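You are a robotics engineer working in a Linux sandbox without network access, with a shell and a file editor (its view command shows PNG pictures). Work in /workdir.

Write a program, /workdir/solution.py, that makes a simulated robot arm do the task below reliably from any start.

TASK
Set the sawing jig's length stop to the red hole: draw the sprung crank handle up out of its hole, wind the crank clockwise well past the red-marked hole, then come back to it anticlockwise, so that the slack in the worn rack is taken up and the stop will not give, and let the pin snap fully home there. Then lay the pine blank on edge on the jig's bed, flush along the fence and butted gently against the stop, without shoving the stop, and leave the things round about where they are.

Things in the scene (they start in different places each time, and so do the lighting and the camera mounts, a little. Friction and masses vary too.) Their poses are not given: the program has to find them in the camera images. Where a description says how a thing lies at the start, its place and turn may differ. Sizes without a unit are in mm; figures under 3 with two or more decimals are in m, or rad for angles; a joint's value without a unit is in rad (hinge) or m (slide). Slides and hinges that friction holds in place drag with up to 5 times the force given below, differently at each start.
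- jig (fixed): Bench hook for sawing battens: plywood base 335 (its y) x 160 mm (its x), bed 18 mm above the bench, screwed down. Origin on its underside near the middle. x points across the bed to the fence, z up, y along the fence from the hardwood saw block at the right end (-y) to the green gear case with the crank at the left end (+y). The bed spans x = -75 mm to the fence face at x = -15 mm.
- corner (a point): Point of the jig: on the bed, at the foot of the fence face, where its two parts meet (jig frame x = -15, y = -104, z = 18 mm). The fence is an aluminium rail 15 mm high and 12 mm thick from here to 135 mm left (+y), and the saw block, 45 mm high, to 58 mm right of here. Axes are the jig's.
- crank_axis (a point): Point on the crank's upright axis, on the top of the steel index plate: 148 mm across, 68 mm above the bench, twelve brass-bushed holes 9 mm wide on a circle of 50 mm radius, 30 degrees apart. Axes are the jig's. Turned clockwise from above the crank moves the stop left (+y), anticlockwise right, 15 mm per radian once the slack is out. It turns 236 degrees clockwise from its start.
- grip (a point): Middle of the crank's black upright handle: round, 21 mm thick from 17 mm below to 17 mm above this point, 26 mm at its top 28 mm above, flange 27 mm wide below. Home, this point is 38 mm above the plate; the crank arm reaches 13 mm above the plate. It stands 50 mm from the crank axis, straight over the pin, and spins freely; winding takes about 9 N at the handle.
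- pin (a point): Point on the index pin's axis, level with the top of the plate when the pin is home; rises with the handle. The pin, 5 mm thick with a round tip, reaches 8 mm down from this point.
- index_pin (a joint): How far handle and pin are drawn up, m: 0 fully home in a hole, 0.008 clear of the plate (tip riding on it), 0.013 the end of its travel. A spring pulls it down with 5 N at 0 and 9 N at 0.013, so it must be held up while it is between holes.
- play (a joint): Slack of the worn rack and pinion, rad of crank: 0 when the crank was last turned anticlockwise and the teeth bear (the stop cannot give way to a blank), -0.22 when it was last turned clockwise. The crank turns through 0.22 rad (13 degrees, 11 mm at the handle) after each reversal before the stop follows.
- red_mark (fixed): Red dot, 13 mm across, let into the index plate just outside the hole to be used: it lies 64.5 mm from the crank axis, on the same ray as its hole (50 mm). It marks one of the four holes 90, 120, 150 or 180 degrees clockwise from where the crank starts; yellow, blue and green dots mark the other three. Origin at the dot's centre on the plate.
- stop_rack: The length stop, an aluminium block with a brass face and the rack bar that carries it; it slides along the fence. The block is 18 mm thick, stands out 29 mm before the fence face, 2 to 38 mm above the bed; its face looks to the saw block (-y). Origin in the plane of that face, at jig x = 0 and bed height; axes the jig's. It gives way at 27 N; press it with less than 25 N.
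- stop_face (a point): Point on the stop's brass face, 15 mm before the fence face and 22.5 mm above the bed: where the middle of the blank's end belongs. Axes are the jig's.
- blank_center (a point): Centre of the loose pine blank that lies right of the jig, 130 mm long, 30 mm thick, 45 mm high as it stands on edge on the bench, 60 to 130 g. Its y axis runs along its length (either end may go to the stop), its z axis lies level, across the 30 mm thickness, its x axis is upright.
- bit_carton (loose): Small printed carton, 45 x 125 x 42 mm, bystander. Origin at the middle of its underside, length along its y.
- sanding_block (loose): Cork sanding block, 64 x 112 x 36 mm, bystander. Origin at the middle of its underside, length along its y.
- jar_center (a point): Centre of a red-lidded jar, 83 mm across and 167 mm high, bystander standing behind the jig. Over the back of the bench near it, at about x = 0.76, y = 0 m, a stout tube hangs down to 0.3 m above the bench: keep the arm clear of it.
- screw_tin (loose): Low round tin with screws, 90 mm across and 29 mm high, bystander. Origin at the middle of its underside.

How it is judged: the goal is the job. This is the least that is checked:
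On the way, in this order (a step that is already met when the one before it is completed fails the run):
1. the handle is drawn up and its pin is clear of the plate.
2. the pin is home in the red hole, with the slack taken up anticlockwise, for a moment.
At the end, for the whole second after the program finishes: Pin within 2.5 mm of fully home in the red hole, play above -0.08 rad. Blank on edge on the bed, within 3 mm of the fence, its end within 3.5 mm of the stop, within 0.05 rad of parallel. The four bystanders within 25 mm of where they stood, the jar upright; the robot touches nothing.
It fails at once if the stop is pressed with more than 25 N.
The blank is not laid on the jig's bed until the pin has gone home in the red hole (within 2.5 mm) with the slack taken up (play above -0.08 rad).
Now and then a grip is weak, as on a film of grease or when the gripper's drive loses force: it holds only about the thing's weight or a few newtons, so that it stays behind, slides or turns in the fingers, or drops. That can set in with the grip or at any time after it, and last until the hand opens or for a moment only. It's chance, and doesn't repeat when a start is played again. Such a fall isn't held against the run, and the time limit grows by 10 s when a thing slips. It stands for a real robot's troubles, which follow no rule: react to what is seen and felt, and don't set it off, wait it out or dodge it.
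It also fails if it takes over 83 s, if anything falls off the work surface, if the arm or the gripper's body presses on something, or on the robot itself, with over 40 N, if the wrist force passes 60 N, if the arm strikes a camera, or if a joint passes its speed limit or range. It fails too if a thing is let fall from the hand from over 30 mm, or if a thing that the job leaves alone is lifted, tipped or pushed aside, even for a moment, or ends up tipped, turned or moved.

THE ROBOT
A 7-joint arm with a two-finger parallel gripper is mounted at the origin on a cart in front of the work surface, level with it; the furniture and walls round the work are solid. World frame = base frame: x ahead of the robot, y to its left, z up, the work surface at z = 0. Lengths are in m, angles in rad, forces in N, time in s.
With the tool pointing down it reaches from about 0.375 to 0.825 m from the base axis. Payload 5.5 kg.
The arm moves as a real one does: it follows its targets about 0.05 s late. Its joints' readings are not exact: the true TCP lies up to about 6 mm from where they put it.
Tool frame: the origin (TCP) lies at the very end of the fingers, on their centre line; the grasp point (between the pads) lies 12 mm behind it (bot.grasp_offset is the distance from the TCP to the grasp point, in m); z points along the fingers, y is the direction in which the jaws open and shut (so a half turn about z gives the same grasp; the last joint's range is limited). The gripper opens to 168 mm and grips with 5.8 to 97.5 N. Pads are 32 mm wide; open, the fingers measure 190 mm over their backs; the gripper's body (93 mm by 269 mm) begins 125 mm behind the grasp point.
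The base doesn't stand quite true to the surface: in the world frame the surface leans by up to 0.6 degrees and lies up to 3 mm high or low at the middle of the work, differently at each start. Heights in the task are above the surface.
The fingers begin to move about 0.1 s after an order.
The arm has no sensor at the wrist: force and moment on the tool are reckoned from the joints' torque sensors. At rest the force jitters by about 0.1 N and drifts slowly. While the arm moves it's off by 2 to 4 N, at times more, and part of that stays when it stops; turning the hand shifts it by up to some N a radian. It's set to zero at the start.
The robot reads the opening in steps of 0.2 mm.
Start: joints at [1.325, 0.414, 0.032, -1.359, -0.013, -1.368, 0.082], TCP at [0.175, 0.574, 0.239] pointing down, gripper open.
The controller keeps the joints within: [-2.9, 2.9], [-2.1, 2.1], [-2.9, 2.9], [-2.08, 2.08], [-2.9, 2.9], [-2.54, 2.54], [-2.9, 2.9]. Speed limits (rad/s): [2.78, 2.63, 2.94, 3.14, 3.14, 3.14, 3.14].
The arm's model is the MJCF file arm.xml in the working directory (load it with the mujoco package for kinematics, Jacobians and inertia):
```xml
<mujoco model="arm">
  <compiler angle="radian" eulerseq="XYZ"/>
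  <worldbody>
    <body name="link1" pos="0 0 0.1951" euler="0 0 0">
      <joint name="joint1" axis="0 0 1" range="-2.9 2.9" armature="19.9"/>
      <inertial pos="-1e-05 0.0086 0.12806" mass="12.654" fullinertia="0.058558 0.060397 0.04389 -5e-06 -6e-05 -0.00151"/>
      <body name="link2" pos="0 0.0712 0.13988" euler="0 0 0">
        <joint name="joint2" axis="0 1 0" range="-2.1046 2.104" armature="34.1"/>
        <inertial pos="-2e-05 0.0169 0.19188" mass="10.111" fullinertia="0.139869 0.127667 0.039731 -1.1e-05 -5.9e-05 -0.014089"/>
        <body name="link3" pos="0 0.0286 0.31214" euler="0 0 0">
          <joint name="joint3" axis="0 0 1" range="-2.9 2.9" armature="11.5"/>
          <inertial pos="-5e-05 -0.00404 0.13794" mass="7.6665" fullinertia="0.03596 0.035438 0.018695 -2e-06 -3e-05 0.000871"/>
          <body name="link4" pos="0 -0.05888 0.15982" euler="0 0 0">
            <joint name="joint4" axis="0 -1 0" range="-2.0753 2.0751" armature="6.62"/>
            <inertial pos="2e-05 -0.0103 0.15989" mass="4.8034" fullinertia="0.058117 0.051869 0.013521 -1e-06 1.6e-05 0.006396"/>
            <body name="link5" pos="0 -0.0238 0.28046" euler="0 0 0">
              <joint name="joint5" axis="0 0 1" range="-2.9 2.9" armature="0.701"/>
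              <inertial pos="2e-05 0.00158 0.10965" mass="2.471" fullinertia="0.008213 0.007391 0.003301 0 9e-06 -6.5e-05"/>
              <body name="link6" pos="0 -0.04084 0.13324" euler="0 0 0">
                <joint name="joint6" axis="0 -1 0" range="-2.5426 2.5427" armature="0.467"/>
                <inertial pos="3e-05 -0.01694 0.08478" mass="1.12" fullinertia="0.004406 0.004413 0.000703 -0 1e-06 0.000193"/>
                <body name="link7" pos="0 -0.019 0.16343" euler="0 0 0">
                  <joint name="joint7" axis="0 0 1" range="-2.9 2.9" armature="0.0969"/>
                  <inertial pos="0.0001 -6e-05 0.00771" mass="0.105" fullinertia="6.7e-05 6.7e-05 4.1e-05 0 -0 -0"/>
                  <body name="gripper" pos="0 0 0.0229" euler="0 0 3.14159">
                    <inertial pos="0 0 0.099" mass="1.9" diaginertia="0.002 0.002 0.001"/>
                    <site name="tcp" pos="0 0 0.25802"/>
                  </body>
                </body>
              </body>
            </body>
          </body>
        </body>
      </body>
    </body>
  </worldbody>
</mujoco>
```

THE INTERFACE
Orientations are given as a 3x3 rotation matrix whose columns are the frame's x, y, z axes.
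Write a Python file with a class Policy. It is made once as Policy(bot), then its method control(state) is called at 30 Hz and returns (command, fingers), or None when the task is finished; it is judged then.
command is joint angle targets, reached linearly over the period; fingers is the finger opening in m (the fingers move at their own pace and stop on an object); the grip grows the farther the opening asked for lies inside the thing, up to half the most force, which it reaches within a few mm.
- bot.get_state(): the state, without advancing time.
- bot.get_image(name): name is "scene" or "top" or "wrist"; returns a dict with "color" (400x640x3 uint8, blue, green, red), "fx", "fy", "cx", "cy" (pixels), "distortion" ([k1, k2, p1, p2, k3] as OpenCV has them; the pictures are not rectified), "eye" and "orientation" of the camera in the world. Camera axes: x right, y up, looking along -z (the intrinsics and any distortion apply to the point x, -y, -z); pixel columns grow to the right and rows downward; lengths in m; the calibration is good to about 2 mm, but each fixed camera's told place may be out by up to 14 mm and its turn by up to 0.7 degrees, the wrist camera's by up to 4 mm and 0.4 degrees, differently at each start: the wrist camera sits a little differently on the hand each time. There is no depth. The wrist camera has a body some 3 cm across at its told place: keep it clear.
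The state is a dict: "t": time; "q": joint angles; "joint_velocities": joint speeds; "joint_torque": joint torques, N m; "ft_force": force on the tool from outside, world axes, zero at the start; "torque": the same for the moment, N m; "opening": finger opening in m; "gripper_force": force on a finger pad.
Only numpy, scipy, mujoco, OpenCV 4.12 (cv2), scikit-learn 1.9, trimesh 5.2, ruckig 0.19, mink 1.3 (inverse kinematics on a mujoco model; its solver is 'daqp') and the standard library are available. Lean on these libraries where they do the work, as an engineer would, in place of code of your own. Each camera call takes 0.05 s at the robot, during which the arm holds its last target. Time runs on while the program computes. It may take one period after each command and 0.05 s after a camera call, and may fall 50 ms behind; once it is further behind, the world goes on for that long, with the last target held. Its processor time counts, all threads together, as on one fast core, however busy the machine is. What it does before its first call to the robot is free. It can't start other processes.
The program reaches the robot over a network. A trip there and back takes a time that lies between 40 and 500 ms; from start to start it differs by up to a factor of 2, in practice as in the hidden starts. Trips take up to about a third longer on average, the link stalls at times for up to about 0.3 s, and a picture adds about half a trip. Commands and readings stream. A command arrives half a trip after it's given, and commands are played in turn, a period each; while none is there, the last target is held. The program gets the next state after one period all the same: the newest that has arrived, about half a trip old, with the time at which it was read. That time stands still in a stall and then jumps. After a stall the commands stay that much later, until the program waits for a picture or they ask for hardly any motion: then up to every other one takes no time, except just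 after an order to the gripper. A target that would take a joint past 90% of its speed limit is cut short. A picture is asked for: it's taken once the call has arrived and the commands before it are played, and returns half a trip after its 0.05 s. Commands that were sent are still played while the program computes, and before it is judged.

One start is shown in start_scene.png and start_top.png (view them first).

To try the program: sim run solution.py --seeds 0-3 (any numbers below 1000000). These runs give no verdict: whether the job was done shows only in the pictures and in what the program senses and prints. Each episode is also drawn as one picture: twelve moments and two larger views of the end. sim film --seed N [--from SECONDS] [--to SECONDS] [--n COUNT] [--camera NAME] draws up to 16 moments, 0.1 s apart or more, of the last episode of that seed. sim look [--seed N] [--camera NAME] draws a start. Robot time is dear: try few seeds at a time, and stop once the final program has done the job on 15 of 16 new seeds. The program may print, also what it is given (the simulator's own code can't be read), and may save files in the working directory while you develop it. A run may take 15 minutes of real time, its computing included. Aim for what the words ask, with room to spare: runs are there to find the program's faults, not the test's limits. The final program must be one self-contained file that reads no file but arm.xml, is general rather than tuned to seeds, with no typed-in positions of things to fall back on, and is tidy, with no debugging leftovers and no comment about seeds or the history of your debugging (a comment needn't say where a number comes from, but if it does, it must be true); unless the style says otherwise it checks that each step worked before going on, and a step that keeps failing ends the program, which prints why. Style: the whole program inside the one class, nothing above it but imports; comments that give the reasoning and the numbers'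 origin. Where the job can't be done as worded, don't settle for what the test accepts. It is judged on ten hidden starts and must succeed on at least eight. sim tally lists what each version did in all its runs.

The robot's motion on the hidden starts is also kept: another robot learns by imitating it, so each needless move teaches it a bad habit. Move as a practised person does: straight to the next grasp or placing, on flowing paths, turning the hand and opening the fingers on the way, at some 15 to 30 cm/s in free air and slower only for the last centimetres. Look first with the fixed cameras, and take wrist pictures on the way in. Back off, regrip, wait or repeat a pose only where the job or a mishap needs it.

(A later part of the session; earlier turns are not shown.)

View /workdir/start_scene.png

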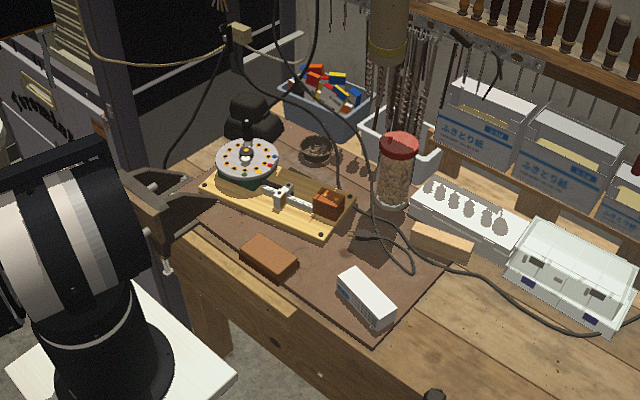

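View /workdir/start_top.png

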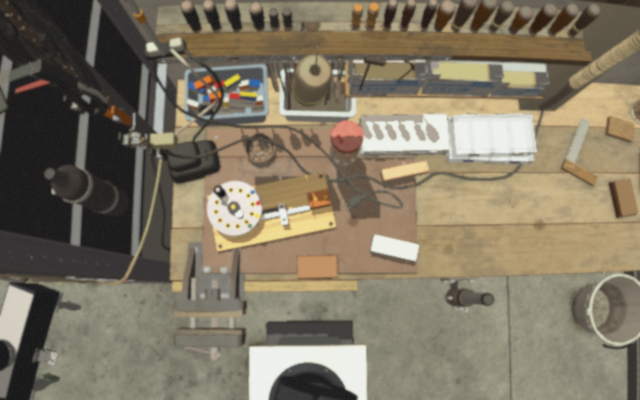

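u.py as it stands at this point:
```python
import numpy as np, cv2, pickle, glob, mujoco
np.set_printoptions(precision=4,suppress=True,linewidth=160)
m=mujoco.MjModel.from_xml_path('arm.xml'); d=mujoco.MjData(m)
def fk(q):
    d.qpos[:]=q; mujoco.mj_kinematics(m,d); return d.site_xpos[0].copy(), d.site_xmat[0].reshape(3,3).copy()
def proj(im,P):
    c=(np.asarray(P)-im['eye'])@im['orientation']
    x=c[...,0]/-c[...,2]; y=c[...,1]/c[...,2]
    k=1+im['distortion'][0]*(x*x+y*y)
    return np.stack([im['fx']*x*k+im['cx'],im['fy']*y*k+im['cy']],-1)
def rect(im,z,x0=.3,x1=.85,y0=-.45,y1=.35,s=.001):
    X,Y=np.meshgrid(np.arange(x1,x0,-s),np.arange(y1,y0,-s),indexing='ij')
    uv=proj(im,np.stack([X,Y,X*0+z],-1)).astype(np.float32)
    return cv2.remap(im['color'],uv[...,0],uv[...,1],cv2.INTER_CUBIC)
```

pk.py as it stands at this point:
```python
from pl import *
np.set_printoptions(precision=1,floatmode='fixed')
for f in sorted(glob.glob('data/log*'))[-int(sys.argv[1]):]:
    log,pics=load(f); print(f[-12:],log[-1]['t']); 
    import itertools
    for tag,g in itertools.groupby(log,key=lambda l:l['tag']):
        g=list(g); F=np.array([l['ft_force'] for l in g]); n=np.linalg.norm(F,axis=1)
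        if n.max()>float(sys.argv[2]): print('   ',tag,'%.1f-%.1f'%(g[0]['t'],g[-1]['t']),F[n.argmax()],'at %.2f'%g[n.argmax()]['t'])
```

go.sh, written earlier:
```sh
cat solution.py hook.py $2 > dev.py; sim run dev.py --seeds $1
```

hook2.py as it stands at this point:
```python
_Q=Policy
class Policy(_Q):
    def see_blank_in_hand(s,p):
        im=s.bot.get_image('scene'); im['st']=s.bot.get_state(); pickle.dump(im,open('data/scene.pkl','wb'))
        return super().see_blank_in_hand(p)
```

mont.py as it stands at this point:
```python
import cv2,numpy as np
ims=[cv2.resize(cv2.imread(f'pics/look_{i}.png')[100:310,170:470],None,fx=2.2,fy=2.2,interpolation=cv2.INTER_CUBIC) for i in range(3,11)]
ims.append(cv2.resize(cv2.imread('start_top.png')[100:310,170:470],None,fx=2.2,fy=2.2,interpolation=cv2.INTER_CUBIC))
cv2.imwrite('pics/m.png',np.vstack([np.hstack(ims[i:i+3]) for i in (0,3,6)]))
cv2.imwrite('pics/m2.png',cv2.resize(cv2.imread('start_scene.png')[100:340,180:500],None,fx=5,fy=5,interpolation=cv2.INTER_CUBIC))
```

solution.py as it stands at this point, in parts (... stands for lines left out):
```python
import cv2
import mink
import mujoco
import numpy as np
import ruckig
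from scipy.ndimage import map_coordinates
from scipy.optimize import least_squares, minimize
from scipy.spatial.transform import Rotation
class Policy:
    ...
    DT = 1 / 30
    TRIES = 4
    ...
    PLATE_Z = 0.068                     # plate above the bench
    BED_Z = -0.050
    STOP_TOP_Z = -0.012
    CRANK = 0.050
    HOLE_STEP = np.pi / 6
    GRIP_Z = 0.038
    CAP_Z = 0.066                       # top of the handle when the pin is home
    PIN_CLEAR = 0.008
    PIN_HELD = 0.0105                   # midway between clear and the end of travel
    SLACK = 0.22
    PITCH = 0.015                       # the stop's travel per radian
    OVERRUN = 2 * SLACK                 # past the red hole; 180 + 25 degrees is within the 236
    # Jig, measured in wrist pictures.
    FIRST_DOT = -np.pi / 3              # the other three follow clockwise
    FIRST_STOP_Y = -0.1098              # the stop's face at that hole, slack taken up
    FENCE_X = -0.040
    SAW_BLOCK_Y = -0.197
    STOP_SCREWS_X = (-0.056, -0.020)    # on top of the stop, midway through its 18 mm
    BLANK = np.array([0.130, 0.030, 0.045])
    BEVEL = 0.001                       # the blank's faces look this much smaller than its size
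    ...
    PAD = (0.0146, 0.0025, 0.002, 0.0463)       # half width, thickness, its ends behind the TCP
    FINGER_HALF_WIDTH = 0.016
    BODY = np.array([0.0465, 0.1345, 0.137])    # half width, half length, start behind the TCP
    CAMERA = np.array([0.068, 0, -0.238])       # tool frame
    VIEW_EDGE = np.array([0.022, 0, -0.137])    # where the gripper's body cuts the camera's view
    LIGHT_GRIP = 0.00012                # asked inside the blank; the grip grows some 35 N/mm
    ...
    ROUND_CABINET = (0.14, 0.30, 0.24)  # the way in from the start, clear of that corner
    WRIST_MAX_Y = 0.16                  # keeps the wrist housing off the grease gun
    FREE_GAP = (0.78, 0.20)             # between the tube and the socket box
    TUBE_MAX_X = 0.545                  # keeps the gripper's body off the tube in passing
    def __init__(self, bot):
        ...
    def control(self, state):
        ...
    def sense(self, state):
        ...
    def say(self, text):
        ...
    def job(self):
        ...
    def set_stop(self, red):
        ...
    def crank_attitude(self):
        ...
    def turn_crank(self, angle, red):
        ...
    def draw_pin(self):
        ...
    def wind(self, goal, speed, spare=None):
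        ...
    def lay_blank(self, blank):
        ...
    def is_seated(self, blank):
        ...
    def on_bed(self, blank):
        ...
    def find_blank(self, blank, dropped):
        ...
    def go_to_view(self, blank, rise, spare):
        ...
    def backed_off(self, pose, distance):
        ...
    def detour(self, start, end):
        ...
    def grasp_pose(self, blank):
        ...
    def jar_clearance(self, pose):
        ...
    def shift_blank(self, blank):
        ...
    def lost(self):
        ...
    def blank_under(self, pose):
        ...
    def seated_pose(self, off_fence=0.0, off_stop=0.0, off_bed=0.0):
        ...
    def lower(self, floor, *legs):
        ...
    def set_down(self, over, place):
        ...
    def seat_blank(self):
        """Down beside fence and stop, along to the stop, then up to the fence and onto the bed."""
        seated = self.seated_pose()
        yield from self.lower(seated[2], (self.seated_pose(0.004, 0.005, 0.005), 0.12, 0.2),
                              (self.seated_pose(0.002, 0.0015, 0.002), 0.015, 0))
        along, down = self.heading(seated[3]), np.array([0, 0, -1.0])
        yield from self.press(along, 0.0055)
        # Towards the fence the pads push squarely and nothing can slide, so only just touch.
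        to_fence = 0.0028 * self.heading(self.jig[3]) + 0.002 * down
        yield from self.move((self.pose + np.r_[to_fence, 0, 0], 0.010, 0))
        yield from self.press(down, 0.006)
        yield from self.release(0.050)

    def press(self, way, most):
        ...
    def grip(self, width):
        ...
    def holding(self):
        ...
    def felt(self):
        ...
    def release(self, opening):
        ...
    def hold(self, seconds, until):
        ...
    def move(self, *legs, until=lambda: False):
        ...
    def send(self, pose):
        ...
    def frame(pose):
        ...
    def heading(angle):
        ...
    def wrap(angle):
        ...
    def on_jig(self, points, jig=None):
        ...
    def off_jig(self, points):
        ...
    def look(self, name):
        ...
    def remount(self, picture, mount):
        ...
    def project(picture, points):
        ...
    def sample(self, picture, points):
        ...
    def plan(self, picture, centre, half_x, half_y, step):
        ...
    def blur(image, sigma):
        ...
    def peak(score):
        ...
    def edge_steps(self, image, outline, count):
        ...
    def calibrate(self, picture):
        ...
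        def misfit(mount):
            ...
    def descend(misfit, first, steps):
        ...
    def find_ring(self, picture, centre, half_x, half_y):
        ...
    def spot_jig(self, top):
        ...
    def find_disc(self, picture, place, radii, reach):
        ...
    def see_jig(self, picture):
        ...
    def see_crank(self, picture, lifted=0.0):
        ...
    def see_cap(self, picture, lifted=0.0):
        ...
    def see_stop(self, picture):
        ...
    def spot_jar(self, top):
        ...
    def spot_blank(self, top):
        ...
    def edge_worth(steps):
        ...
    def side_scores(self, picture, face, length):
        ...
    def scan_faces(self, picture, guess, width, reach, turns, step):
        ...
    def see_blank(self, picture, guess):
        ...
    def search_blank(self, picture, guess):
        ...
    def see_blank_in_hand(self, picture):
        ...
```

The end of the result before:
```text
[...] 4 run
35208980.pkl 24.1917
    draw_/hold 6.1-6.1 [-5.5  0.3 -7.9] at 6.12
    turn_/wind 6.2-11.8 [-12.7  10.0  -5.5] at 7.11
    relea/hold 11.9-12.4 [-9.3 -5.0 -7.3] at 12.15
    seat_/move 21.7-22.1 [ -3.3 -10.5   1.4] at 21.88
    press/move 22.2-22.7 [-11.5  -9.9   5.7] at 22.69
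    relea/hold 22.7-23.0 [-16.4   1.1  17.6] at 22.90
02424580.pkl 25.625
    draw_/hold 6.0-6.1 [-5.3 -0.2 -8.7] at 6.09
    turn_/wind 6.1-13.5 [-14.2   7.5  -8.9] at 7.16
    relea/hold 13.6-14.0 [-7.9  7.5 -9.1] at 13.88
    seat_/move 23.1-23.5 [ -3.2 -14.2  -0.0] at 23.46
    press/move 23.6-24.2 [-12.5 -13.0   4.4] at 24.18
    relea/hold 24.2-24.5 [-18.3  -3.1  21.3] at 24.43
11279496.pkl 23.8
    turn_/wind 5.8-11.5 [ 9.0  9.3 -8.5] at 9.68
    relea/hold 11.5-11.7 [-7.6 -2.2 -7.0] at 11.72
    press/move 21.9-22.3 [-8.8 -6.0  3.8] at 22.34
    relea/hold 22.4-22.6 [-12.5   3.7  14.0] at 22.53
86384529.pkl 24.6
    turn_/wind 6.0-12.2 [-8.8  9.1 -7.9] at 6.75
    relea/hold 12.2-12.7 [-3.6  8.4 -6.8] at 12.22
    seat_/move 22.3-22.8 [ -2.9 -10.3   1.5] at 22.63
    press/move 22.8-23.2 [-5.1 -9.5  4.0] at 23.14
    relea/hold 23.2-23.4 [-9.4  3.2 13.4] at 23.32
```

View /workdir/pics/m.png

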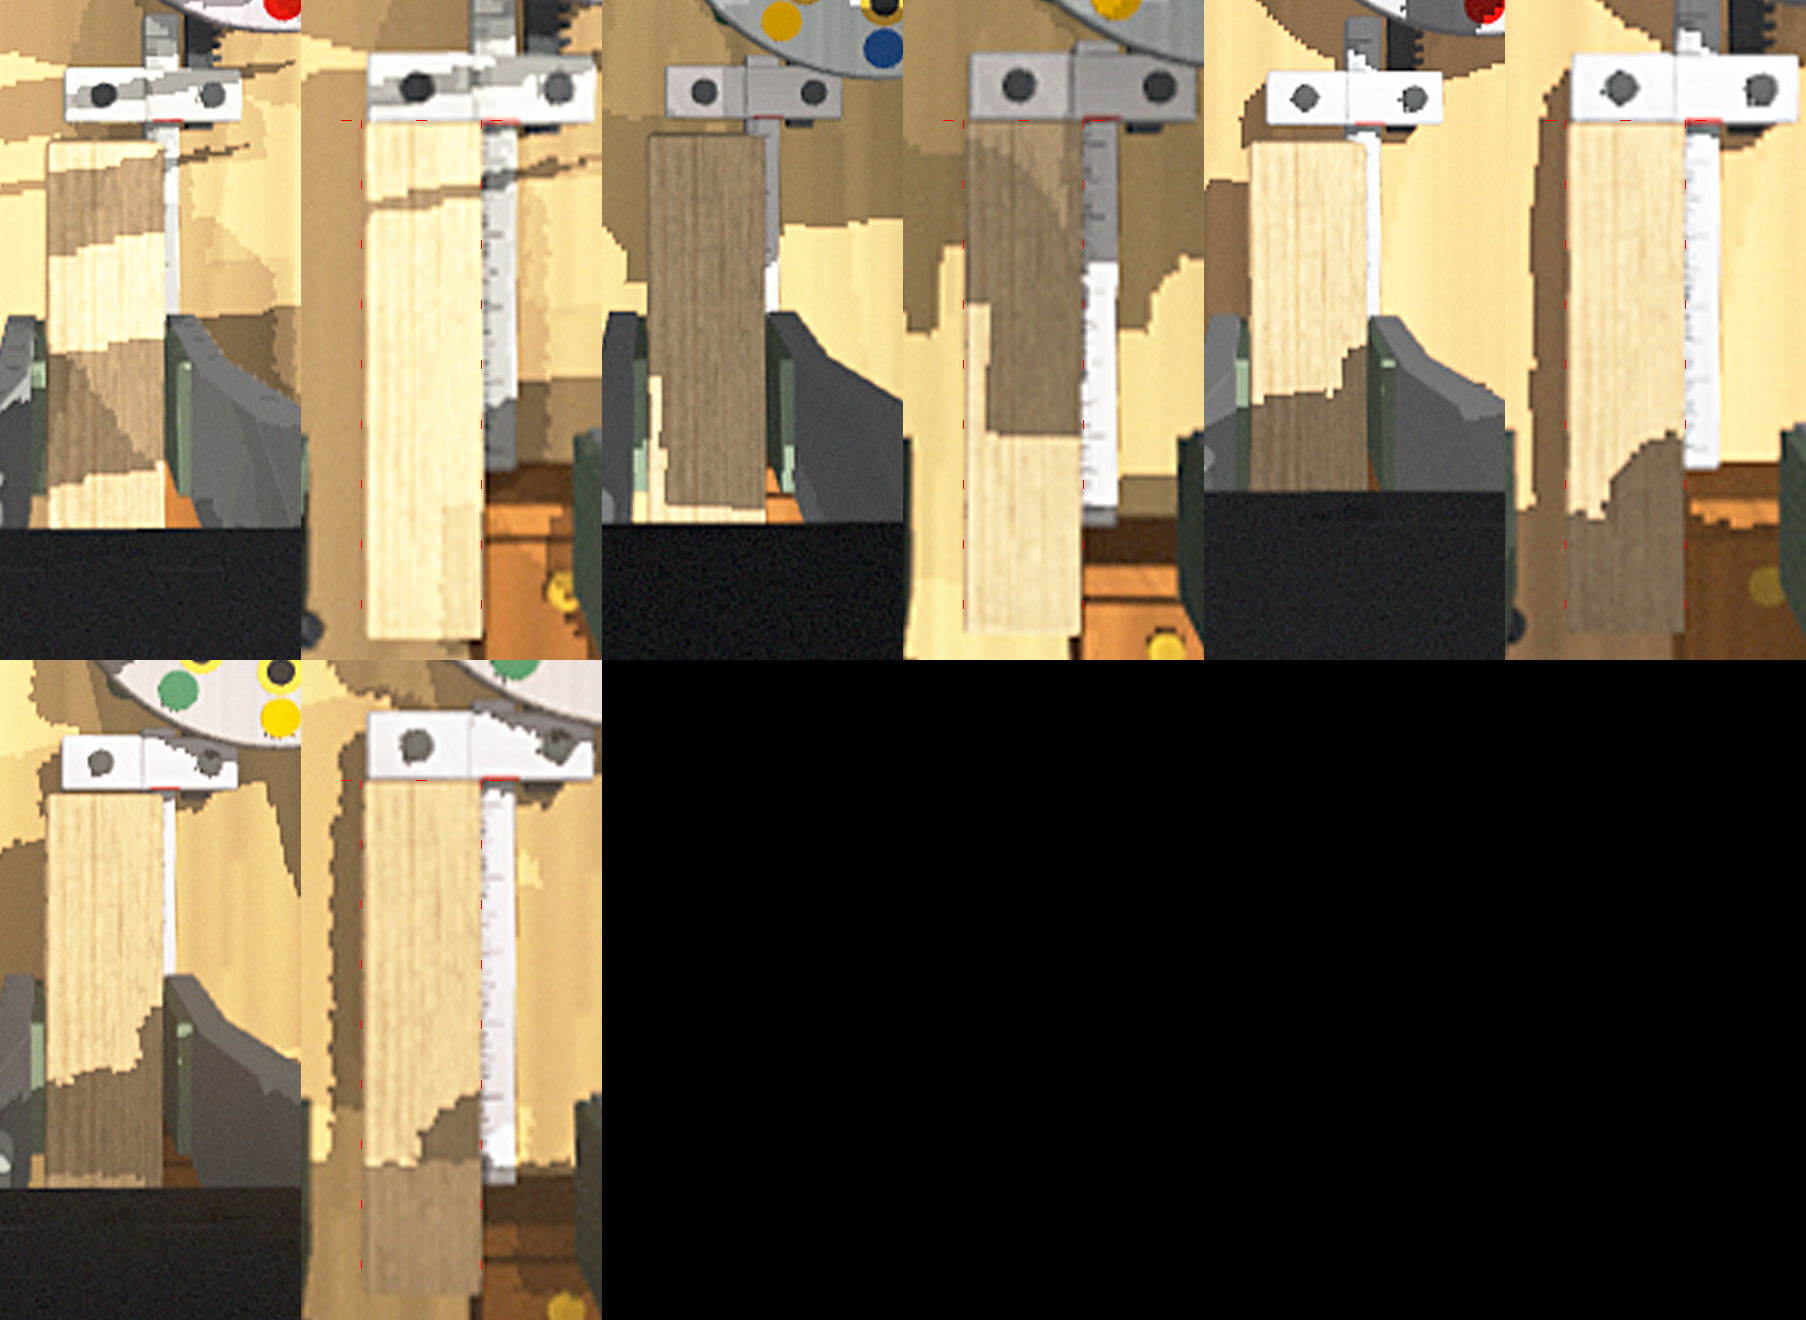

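```bash
cd /workdir; python - <<'E'
from u import *
im=pickle.load(open('data/scene.pkl','rb')); p,R=fk(im['st']['q']); I=cv2.resize((255*(im['color']/255)**.5).astype(np.uint8),None,fx=4,fy=4,interpolation=cv2.INTER_CUBIC)
import itertools
C=np.array(list(itertools.product((-.0465,.0465),(-.1345,.1345),(-.137,-.24)))); uv=(proj(im,p+C@R.T)*4).astype(int)
for i in range(8):
    for j in range(i):
        if (C[i]!=C[j]).sum()==1: cv2.line(I,tuple(uv[i]),tuple(uv[j]),(0,0,255),1)
cv2.circle(I,tuple((proj(im,p)*4).astype(int)),4,(0,255,0),-1)
cv2.imwrite('pics/m2.png',I[0:1000,700:1900])
exec(open('ed.py').read())
rep("to_fence = 0.0028","to_fence = 0.0021")
rep("PIN_HELD = 0.0105                   # midway between clear and the end of travel","PIN_HELD = 0.011                    # between clear and the end of travel at 0.013")
save()
E
cat > hook3.py <<'E'
_Q=Policy
class Policy(_Q):
    "test hook: lets the handle go once while winding, and the blank once in transit"
    def control(s,st):
        if not hasattr(s,'rng'):
            s.rng=np.random.default_rng(time.time_ns()%2**32); s.a=s.rng.uniform(-2.2,-.2); s.u=s.rng.uniform(.1,.95); s.k=0; s.m=0
        r=super().control(st)
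        if r is None: return r
        q,f=r
        if HANDLE and s.k==0 and hasattr(s,'angle') and s.angle<max(s.a,-1.3 if s.a>-1.7 else -1.45) and f<.02: s.k=1; print('HOOK handle',s.angle)
        if s.k==1:
            if f>.03: s.k=2
            else: f=.0259
        if BLANK and hasattr(s,'along') and f<.025 and s.m==0:
            if not hasattr(s,'y0'): s.y0=s.pose[1]
            if s.pose[1]>s.y0+s.u*(s.seated_pose()[1]-s.y0): s.m=1; s.n=0; print('HOOK blank',s.u,s.pose)
        if s.m==1:
            s.n+=1; f=.0305
            if s.n>5: s.m=2
        return q,f
HANDLE=True; BLANK=True
E
sh go.sh 103-106 hook3.py | grep -v "  jig \["; python pk.py 4 16
```

View /workdir/pics/m2.png

```text
seed 103: ran (36.76 s, 0.37 s of it while the program computed)
  peaks (forces smoothed over 0.04 s; joint_speed as a share of its limit): {'wrist_N': 17.82, 'joint_speed': 0.4}
  printed:
      0.6 s  mount [-0.2469022  -1.65881242 -0.16465815 -0.11431659] -0.07747090032154863
      4.0 s  cap 29.99 r 50.0
    HOOK handle -1.4550756601377866
      9.6 s  the handle slipped
     11.2 s  cap -79.68 r 51.5
     11.2 s  the stop is not set: taking the handle again
     14.1 s  cap -57.96 r 48.8
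     16.3 s  cap -58.03 r 49.8
     16.3 s  pin +1.7 mm from the red hole's centre, stop -0.0 mm from its mark
     18.1 s  blank [ 0.48162081 -0.25009101  0.04230766  1.11925017] guess [ 0.48086443 -0.24642879  0.04446505  1.09955743] sides [0.6751342  0.64242357 0.6076496  0.35110855] 0.5447989317774773
    HOOK blank 0.6021526382439627 [ 4.99155588e-01 -1.20136366e-01  1.01909613e-01  1.53970878e+00
      3.17867932e-35]
     22.1 s  the blank has slipped out
     23.3 s  search [(np.float64(0.578254949013577), array([ 0.50802435, -0.05006233,  0.04446505,  1.68603443])), (np.float64(0.6319991779327392), array([ 0.51133587, -0.07867131,  0.06246505,  1.68603443]))]
     24.5 s  blank [ 0.50972413 -0.08108857  0.06223737  1.67713091] guess [ 0.51133587 -0.07867131  0.06246505  1.68603443] sides [0.5854495 0.5451591 0.5173401 0.6900523] 0.6242537748813628
     24.5 s  blank +5.8 mm from the fence, +24.0 mm from the stop, -0.079 rad askew
     30.0 s  blank [ 0.5089492  -0.05767908  0.06325116  1.75165911] guess [ 0.51102509 -0.05641158  0.06304721  1.75612931] sides [0.6176397  0.4800956  0.55043435 0.72217566] 0.6124777829647063
     30.0 s  blank +2.6 mm from the fence, -0.0 mm from the stop, -0.006 rad askew
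     35.3 s  blank [ 0.51072225 -0.05654382  0.06338262  1.75811299] guess [ 0.51153997 -0.05720323  0.06301012  1.75779722] sides [0.64342123 0.55206084 0.4913812  0.6937073 ] 0.5950406867265701
     35.3 s  blank +0.7 mm from the fence, -0.8 mm from the stop, +0.000 rad askew
     35.3 s  done
seed 104: ran (54.06 s, 0.43 s of it while the program computed)
  peaks (forces smoothed over 0.04 s; joint_speed as a share of its limit): {'wrist_N': 16.09, 'joint_speed': 0.4}
  printed:
      0.5 s  mount [-0.09460161  0.92004497  0.59902323 -0.10739293] -0.07199286796491254
      3.7 s  cap 30.00 r 50.0
    HOOK handle -1.3163478255927297
      9.0 s  the handle slipped
     10.4 s  cap -67.55 r 51.5
     10.4 s  the stop is not set: taking the handle again
     14.7 s  cap -89.60 r 49.0
     16.6 s  cap -88.42 r 50.3
     16.6 s  pin +1.4 mm from the red hole's centre, stop +0.4 mm from its mark
     18.7 s  blank [ 0.63046835 -0.27614732  0.04242447  1.35080006] guess [ 0.62942405 -0.27070605  0.04784555  1.36135682] sides [0.6297595  0.83612746 0.7331266  0.66915005] 0.7259773004055023
    HOOK blank 0.1844706342202434 [ 0.60243332 -0.22731304  0.10482765  1.35805175  0.        ]
     22.1 s  the blank has slipped out
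     23.5 s  search [(np.float64(0.7142597723007202), array([ 0.57015844, -0.18952568,  0.04784555,  1.31416553])), (np.float64(0.7116609972715378), array([ 0.57178291, -0.18333528,  0.06584555,  1.31416553]))]
     24.7 s  blank [ 0.57039475 -0.19023684  0.04288411  1.30974577] guess [ 0.57015844 -0.18952568  0.04784555  1.31416553] sides [0.6563558  0.7728551  0.69462395 0.7170269 ] 0.6658688336610794
     28.3 s  in hand 0.26765337586402893
     28.3 s  the blank has shifted in the fingers: putting it on the front of the bed
     32.3 s  blank [ 0.4555461  -0.01647512  0.06640284  1.40451395] guess [ 0.45480987 -0.01990048  0.06604544  1.38895549] sides [0.44456264 0.6926775  0.68107265 0.67275333] 0.5782138922810554
     32.3 s  blank +31.0 mm from the fence, +6.9 mm from the stop, +0.015 rad askew
     37.6 s  blank [ 0.48698417 -0.02250815  0.06552143  1.38816561] guess [ 0.48728891 -0.01525722  0.06591889  1.38902848] sides [0.6135225 0.7339191 0.557087  0.6995694] 0.6332649441246542
     37.6 s  blank -1.1 mm from the fence, +7.2 mm from the stop, -0.001 rad askew
     43.1 s  blank [ 0.48684291 -0.02250051  0.06579051  1.38774741] guess [ 0.48718029 -0.01526052  0.06592555  1.38878266] sides [0.63249564 0.73731756 0.55745333 0.69535875] 0.6533830200991321
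     43.1 s  blank -1.0 mm from the fence, +7.2 mm from the stop, -0.001 rad askew
     48.6 s  blank [ 0.48681937 -0.02261107  0.06576671  1.38917304] guess [ 0.48719795 -0.01526927  0.06591055  1.38895403] sides [0.6289926  0.7334685  0.5569266  0.68499285] 0.6523602067933588
     48.6 s  blank -0.9 mm from the fence, +7.3 mm from the stop, -0.000 rad askew
     52.5 s  giving up: the blank could not be laid against the stop
seed 105: stopped at 29.63 s: the force at the wrist passed 60 N (29.63 s, 0.22 s of it while the program computed)
  peaks (forces smoothed over 0.04 s; joint_speed as a share of its limit): {'wrist_N': 71.44, 'joint_speed': 0.34}
  printed:
      0.6 s  mount [-2.79195791 -2.65910729  0.63607794  0.73457718] -0.08161163025281645
      3.9 s  cap 30.01 r 50.0
    HOOK handle -0.38294017678177483
      7.9 s  the handle slipped
      9.5 s  cap -21.37 r 50.6
      9.5 s  the stop is not set: taking the handle again
     17.4 s  cap -150.27 r 49.4
     19.5 s  cap -149.46 r 50.0
     19.5 s  pin +0.5 mm from the red hole's centre, stop -0.8 mm from its mark
     21.5 s  blank [ 0.4628935  -0.19113382  0.04984649  1.84866746] guess [ 0.45689491 -0.18904592  0.04997601  1.83259571] sides [0.73771566 0.66389316 0.73981446 0.58673203] 0.6770590144395828
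    HOOK blank 0.876124378715017 [0.49175241 0.02165071 0.1079544  1.60271948 0.        ]
     25.7 s  the blank has slipped out
     27.0 s  search [(np.float64(0.6655064445734024), array([0.49616261, 0.05157462, 0.04997601, 1.56739816])), (np.float64(0.6476260870695114), array([0.49616261, 0.05157462, 0.06797601, 1.56739816]))]
     28.4 s  blank [0.49801155 0.04731219 0.05403023 1.5491682 ] guess [0.49616261 0.05157462 0.04997601 1.56739816] sides [0.6388894  0.8138663  0.41602075 0.38896647] 0.557631913125515
seed 106: ran (27.75 s, 0.17 s of it while the program computed)
  peaks (forces smoothed over 0.04 s; joint_speed as a share of its limit): {'wrist_N': 16.09, 'joint_speed': 0.48}
  printed:
      0.6 s  mount [-2.03695379  0.16940447  0.91365599  0.10308951] -0.042189271219699134
      4.1 s  cap 30.00 r 50.0
    HOOK handle -1.3163559737131294
      9.6 s  the handle slipped
     11.2 s  cap -68.18 r 51.5
     11.2 s  the stop is not set: taking the handle again
     15.7 s  cap -89.56 r 48.7
     17.7 s  cap -88.53 r 50.0
     17.7 s  pin +1.3 mm from the red hole's centre, stop -0.3 mm from its mark
     19.8 s  blank [ 0.62049672 -0.27541591  0.04390511  1.33626806] guess [ 0.61413846 -0.27306747  0.04824275  1.36135682] sides [0.7657721  0.74941224 0.74163055 0.63028675] 0.6925015687942505
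    HOOK blank 0.6573471642897497 [ 0.54257701 -0.11989443  0.10524875  1.48584706  0.        ]
     23.6 s  the blank has slipped out
     25.0 s  search [(np.float64(0.5480459133302713), array([ 0.51271494, -0.03761523,  0.04824275,  1.54017587])), (np.float64(0.5005933541059494), array([ 0.47797805, -0.07643996,  0.06624275,  1.80197525]))]
     26.3 s  blank [ 0.51448881 -0.02997349  0.04380522  1.57468406] guess [ 0.51271494 -0.03761523  0.04824275  1.54017587] sides [0.5793225  0.39411446 0.34914196 0.4251503 ] 0.43821893379651916
     26.3 s  giving up: the blank is not to be found standing on edge
seed 103 drawn, picture: /workdir/pics/film_23_103.png
seed 104 drawn, picture: /workdir/pics/film_23_104.png
seed 105 drawn, picture: /workdir/pics/film_23_105.png
seed 106 drawn, picture: /workdir/pics/film_23_106.png
4 run
28503875.pkl 26.0333
    turn_/wind 6.6-9.5 [-12.2   8.8 -10.3] at 7.57
37861229.pkl 34.9833
    turn_/wind 6.4-9.6 [ -9.0   8.0 -11.3] at 7.70
    relea/hold 28.0-28.4 [-3.5 -5.2 16.6] at 28.32
    relea/hold 33.5-33.8 [-5.4 -5.7 17.4] at 33.65
45893204.pkl 52.4917
    turn_/wind 6.0-9.0 [-11.7   9.5  -8.8] at 6.84
    turn_/wind 12.2-14.4 [10.1  9.5 -9.1] at 13.02
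98460103.pkl 29.5083
    turn_/wind 6.2-7.9 [-12.4   7.1  -8.4] at 7.31
```

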